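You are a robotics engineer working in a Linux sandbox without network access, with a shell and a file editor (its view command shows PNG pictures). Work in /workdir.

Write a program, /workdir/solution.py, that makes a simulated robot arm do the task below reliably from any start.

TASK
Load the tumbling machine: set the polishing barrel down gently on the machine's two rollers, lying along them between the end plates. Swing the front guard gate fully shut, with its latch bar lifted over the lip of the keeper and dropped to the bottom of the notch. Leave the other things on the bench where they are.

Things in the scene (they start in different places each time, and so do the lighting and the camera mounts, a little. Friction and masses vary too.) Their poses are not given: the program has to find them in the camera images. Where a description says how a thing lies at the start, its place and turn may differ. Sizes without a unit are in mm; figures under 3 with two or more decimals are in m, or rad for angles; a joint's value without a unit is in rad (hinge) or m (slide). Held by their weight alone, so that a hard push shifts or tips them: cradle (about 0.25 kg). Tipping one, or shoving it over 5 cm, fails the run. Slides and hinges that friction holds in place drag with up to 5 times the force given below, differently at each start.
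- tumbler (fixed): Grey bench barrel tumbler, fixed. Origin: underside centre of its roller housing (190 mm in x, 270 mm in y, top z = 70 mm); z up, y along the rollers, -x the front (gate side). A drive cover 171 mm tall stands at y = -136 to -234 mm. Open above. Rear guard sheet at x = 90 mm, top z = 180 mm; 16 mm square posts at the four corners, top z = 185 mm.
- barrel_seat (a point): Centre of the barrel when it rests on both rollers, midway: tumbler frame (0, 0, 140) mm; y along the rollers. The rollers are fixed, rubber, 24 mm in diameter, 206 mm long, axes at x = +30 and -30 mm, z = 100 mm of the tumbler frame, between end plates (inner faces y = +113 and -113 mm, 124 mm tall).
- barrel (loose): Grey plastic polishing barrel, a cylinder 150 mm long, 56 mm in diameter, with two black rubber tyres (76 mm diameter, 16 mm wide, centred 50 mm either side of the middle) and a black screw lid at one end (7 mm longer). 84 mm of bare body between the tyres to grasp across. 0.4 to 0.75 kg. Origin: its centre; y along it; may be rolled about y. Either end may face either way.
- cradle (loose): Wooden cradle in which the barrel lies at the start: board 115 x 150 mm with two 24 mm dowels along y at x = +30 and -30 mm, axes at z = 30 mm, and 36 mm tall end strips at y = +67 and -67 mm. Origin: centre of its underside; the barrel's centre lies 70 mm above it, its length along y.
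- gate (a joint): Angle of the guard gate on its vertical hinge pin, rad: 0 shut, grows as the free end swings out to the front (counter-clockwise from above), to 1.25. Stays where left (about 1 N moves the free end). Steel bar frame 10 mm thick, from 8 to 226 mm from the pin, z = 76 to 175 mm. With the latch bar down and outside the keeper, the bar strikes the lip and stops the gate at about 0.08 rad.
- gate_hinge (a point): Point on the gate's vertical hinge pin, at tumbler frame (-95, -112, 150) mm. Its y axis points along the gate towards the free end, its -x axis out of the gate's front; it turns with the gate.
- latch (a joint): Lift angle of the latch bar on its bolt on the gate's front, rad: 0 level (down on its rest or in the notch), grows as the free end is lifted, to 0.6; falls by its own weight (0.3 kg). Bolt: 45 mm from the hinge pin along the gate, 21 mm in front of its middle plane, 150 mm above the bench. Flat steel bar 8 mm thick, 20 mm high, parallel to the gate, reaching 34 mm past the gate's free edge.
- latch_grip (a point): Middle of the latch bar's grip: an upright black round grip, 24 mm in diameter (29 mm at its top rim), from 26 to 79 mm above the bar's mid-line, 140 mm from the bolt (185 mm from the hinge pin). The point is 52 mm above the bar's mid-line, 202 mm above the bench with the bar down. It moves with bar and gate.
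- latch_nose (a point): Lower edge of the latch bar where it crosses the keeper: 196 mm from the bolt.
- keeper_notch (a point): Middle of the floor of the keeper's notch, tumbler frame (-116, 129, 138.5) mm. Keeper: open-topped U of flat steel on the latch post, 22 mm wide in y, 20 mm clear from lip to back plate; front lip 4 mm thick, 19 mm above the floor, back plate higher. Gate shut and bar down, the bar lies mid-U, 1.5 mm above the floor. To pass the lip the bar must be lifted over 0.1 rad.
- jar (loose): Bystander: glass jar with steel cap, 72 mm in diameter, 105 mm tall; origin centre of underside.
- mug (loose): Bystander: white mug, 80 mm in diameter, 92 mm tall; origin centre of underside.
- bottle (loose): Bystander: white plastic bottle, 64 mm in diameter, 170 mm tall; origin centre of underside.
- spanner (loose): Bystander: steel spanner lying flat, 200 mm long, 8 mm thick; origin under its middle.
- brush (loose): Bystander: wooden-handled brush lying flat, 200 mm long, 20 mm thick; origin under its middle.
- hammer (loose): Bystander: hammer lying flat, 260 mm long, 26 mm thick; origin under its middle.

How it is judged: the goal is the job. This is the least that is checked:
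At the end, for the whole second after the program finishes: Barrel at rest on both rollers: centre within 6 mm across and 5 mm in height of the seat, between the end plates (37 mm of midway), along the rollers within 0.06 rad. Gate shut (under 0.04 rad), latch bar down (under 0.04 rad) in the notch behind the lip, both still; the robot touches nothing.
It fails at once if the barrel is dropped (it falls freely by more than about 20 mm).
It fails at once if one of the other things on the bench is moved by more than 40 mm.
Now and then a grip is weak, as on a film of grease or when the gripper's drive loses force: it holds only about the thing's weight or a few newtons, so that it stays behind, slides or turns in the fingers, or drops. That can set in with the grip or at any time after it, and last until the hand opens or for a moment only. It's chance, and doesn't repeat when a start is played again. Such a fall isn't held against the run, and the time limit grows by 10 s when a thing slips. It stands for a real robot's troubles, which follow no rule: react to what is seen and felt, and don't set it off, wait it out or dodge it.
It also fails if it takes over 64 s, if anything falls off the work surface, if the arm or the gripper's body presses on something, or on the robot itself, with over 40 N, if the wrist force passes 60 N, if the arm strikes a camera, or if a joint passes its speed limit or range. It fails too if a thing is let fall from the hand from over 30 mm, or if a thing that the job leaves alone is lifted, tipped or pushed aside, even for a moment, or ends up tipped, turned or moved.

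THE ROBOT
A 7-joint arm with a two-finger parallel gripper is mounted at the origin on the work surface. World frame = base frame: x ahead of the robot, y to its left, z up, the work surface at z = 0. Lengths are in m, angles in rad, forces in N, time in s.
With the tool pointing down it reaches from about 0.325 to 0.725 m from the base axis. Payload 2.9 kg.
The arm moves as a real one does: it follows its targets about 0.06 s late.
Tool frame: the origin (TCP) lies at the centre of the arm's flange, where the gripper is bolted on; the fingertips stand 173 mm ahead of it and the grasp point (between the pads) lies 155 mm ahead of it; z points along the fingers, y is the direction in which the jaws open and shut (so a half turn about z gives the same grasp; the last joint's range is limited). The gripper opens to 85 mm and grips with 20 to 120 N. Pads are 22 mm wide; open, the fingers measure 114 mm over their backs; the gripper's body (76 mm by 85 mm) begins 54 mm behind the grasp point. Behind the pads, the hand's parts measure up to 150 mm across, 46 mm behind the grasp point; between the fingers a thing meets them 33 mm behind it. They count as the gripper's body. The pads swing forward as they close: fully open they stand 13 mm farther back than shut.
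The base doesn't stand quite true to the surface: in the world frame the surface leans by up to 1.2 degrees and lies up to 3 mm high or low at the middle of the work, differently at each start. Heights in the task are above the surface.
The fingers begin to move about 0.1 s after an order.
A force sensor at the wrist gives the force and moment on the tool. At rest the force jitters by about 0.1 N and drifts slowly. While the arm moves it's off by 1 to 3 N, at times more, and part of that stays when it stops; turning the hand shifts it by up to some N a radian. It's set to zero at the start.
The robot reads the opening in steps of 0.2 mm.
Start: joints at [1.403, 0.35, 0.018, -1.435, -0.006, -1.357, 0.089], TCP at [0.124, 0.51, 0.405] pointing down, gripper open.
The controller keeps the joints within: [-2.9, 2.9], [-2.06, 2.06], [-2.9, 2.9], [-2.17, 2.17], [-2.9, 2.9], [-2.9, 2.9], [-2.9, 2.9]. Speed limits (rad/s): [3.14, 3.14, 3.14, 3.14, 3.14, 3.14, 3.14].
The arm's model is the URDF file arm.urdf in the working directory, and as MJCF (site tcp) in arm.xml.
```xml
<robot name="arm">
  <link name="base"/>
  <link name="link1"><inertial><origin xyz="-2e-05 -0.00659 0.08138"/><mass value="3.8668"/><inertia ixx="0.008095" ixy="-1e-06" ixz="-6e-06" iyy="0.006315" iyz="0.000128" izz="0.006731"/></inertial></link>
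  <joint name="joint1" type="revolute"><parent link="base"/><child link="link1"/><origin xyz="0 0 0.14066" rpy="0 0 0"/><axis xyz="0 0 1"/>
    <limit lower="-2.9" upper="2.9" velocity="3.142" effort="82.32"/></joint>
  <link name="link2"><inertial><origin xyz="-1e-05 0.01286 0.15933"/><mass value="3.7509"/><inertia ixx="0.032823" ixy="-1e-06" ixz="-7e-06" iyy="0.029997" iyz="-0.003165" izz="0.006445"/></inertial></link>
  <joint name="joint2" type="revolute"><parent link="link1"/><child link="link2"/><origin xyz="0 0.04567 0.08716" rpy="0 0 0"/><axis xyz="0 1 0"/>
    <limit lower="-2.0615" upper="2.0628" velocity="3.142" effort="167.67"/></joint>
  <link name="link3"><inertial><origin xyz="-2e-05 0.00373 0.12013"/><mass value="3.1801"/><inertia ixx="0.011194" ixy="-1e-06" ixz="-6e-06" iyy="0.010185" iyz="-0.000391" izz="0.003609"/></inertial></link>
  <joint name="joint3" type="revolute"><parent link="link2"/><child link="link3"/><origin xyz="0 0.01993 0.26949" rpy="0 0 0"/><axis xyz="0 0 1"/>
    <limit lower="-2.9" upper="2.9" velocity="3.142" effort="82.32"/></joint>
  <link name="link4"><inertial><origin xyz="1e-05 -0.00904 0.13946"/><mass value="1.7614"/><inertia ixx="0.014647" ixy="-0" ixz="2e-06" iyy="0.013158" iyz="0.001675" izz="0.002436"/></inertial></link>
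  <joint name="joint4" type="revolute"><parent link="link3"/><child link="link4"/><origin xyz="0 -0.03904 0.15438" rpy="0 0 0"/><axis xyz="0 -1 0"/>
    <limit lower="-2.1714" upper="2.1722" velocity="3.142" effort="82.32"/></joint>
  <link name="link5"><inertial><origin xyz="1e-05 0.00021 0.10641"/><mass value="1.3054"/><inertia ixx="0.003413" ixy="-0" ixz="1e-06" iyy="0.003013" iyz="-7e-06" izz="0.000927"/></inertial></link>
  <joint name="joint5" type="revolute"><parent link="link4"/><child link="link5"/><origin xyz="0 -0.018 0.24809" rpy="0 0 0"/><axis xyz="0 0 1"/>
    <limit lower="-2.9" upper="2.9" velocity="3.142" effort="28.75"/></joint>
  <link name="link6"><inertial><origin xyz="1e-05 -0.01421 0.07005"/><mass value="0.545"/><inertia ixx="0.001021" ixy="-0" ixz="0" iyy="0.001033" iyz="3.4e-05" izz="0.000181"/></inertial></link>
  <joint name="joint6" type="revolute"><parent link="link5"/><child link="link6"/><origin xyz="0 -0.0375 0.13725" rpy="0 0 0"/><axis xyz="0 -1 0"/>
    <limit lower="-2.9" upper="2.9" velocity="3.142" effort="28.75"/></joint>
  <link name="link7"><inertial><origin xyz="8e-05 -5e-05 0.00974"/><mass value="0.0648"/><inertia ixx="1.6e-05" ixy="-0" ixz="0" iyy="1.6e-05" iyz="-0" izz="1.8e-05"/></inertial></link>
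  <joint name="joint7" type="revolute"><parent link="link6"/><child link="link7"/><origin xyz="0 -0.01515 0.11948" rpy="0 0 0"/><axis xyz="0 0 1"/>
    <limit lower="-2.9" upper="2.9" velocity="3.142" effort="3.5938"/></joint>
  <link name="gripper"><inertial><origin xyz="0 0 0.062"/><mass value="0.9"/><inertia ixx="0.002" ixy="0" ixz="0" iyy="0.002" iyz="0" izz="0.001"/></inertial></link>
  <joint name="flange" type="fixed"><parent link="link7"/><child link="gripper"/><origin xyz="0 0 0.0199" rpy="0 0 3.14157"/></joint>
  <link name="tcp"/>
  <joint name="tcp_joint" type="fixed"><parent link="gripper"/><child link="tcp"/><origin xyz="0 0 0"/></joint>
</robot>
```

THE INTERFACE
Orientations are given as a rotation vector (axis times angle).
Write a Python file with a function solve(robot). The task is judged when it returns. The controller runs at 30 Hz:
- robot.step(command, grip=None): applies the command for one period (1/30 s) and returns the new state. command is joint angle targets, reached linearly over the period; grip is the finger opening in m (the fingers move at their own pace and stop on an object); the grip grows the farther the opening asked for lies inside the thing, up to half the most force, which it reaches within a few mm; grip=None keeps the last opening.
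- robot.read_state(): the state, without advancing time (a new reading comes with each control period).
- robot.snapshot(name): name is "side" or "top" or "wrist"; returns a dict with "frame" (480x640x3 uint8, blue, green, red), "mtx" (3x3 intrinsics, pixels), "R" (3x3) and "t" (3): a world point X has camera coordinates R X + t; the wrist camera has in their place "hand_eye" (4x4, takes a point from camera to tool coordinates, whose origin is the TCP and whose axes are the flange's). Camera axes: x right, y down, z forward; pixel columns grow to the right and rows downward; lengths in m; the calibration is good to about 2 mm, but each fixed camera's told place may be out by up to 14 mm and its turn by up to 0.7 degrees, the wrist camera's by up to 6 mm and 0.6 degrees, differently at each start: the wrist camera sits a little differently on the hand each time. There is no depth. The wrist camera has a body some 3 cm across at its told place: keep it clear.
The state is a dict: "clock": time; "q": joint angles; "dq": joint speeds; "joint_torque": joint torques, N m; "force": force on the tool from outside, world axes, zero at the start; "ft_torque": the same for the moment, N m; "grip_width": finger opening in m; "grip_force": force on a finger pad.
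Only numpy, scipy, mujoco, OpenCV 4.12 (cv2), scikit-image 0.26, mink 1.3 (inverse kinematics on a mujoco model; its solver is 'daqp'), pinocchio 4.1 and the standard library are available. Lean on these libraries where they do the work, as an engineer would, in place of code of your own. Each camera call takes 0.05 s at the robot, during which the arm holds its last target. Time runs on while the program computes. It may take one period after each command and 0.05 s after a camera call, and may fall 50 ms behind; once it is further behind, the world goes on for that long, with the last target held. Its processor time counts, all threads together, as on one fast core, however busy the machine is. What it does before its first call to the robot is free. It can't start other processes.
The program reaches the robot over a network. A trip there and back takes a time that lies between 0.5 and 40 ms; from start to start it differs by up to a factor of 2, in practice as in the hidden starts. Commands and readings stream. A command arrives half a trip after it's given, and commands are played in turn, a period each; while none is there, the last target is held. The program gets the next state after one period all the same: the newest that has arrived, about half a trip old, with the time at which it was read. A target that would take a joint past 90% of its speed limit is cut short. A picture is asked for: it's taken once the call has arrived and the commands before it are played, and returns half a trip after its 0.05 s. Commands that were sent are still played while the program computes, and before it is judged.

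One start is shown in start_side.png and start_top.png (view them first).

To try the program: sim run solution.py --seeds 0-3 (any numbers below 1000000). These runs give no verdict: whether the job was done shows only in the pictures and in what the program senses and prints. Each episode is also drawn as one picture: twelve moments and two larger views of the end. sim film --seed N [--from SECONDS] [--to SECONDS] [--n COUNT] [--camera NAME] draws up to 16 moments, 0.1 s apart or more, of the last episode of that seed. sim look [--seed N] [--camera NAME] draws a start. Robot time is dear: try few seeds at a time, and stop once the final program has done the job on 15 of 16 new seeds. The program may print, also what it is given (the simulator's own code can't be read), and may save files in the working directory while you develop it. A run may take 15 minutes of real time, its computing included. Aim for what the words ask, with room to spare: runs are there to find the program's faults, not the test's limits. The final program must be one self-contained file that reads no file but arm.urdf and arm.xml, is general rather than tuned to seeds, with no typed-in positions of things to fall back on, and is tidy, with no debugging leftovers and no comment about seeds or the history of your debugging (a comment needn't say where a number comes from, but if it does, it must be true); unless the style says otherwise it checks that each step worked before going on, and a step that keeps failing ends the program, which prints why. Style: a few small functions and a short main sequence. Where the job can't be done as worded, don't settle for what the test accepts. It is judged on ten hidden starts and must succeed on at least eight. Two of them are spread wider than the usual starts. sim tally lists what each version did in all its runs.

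View /workdir/start_side.png

View /workdir/start_top.png

```bash
cd /workdir; ls -la; cat arm.xml; sim --help; nproc; python -V
```

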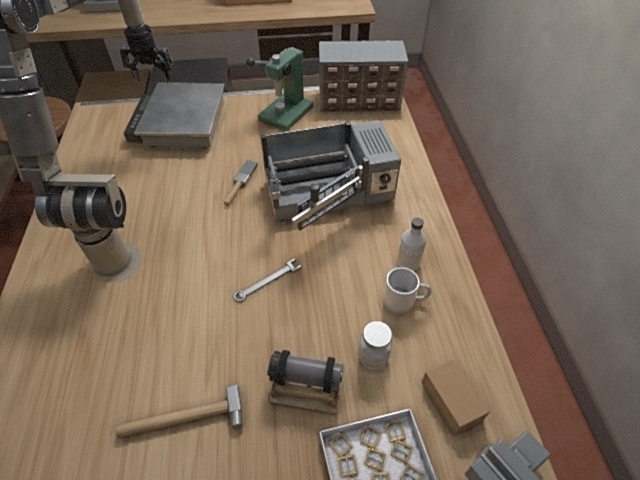

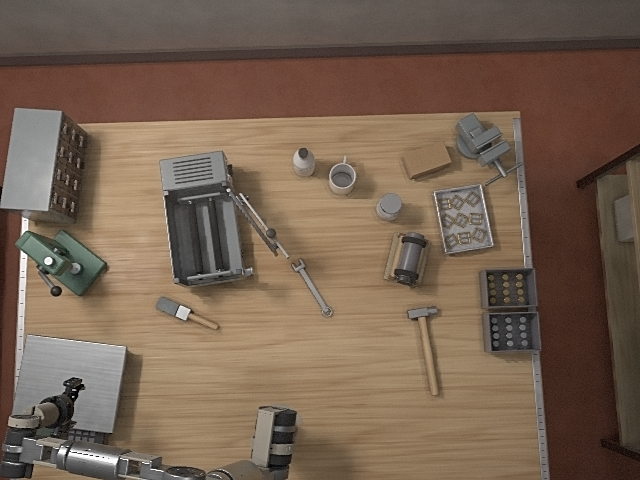

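```text
total 888
drwxr-xr-x  3 agent agent   4096 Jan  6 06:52 .
drwxr-xr-x 23 root  root    4096 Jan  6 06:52 ..
-rw-r--r--  1 agent agent   3468 Jan  1  1970 arm.urdf
-rw-r--r--  1 agent agent   2413 Jan  1  1970 arm.xml
drwxr-xr-x  2 agent agent   4096 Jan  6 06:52 pics
-rw-r--r--  1 agent agent 454162 Jan  1  1970 start_side.png
-rw-r--r--  1 agent agent 432164 Jan  1  1970 start_top.png
<mujoco model="arm">
  <compiler angle="radian" eulerseq="XYZ"/>
  <worldbody>
    <body name="link1" pos="0 0 0.14066" euler="0 0 0">
      <joint name="joint1" axis="0 0 1" range="-2.9 2.9" armature="0.444"/>
      <inertial pos="-2e-05 -0.00659 0.08138" mass="3.8668" fullinertia="0.008095 0.006315 0.006731 -1e-06 -6e-06 0.000128"/>
      <body name="link2" pos="0 0.04567 0.08716" euler="0 0 0">
        <joint name="joint2" axis="0 1 0" range="-2.0615 2.0628" armature="0.883"/>
        <inertial pos="-1e-05 0.01286 0.15933" mass="3.7509" fullinertia="0.032823 0.029997 0.006445 -1e-06 -7e-06 -0.003165"/>
        <body name="link3" pos="0 0.01993 0.26949" euler="0 0 0">
          <joint name="joint3" axis="0 0 1" range="-2.9 2.9" armature="0.227"/>
          <inertial pos="-2e-05 0.00373 0.12013" mass="3.1801" fullinertia="0.011194 0.010185 0.003609 -1e-06 -6e-06 -0.000391"/>
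          <body name="link4" pos="0 -0.03904 0.15438" euler="0 0 0">
            <joint name="joint4" axis="0 -1 0" range="-2.1714 2.1722" armature="0.268"/>
            <inertial pos="1e-05 -0.00904 0.13946" mass="1.7614" fullinertia="0.014647 0.013158 0.002436 -0 2e-06 0.001675"/>
            <body name="link5" pos="0 -0.018 0.24809" euler="0 0 0">
              <joint name="joint5" axis="0 0 1" range="-2.9 2.9" armature="0.0389"/>
              <inertial pos="1e-05 0.00021 0.10641" mass="1.3054" fullinertia="0.003413 0.003013 0.000927 -0 1e-06 -7e-06"/>
              <body name="link6" pos="0 -0.0375 0.13725" euler="0 0 0">
                <joint name="joint6" axis="0 -1 0" range="-2.9 2.9" armature="0.0378"/>
                <inertial pos="1e-05 -0.01421 0.07005" mass="0.545" fullinertia="0.001021 0.001033 0.000181 -0 0 3.4e-05"/>
                <body name="link7" pos="0 -0.01515 0.11948" euler="0 0 0">
                  <joint name="joint7" axis="0 0 1" range="-2.9 2.9" armature="0.00314"/>
                  <inertial pos="8e-05 -5e-05 0.00974" mass="0.0648" fullinertia="1.6e-05 1.6e-05 1.8e-05 -0 0 -0"/>
                  <body name="gripper" pos="0 0 0.0199" euler="0 0 3.14157">
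                    <inertial pos="0 0 0.062" mass="0.9" diaginertia="0.002 0.002 0.001"/>
                    <site name="tcp" pos="0 0 0"/>
                  </body>
                </body>
              </body>
            </body>
          </body>
        </body>
      </body>
    </body>
  </worldbody>
</mujoco>usage: sim [-h] {run,look,film,tally} ...

positional arguments:
  {run,look,film,tally}

options:
  -h, --help            show this help message and exit
4
Python 3.13.15
```

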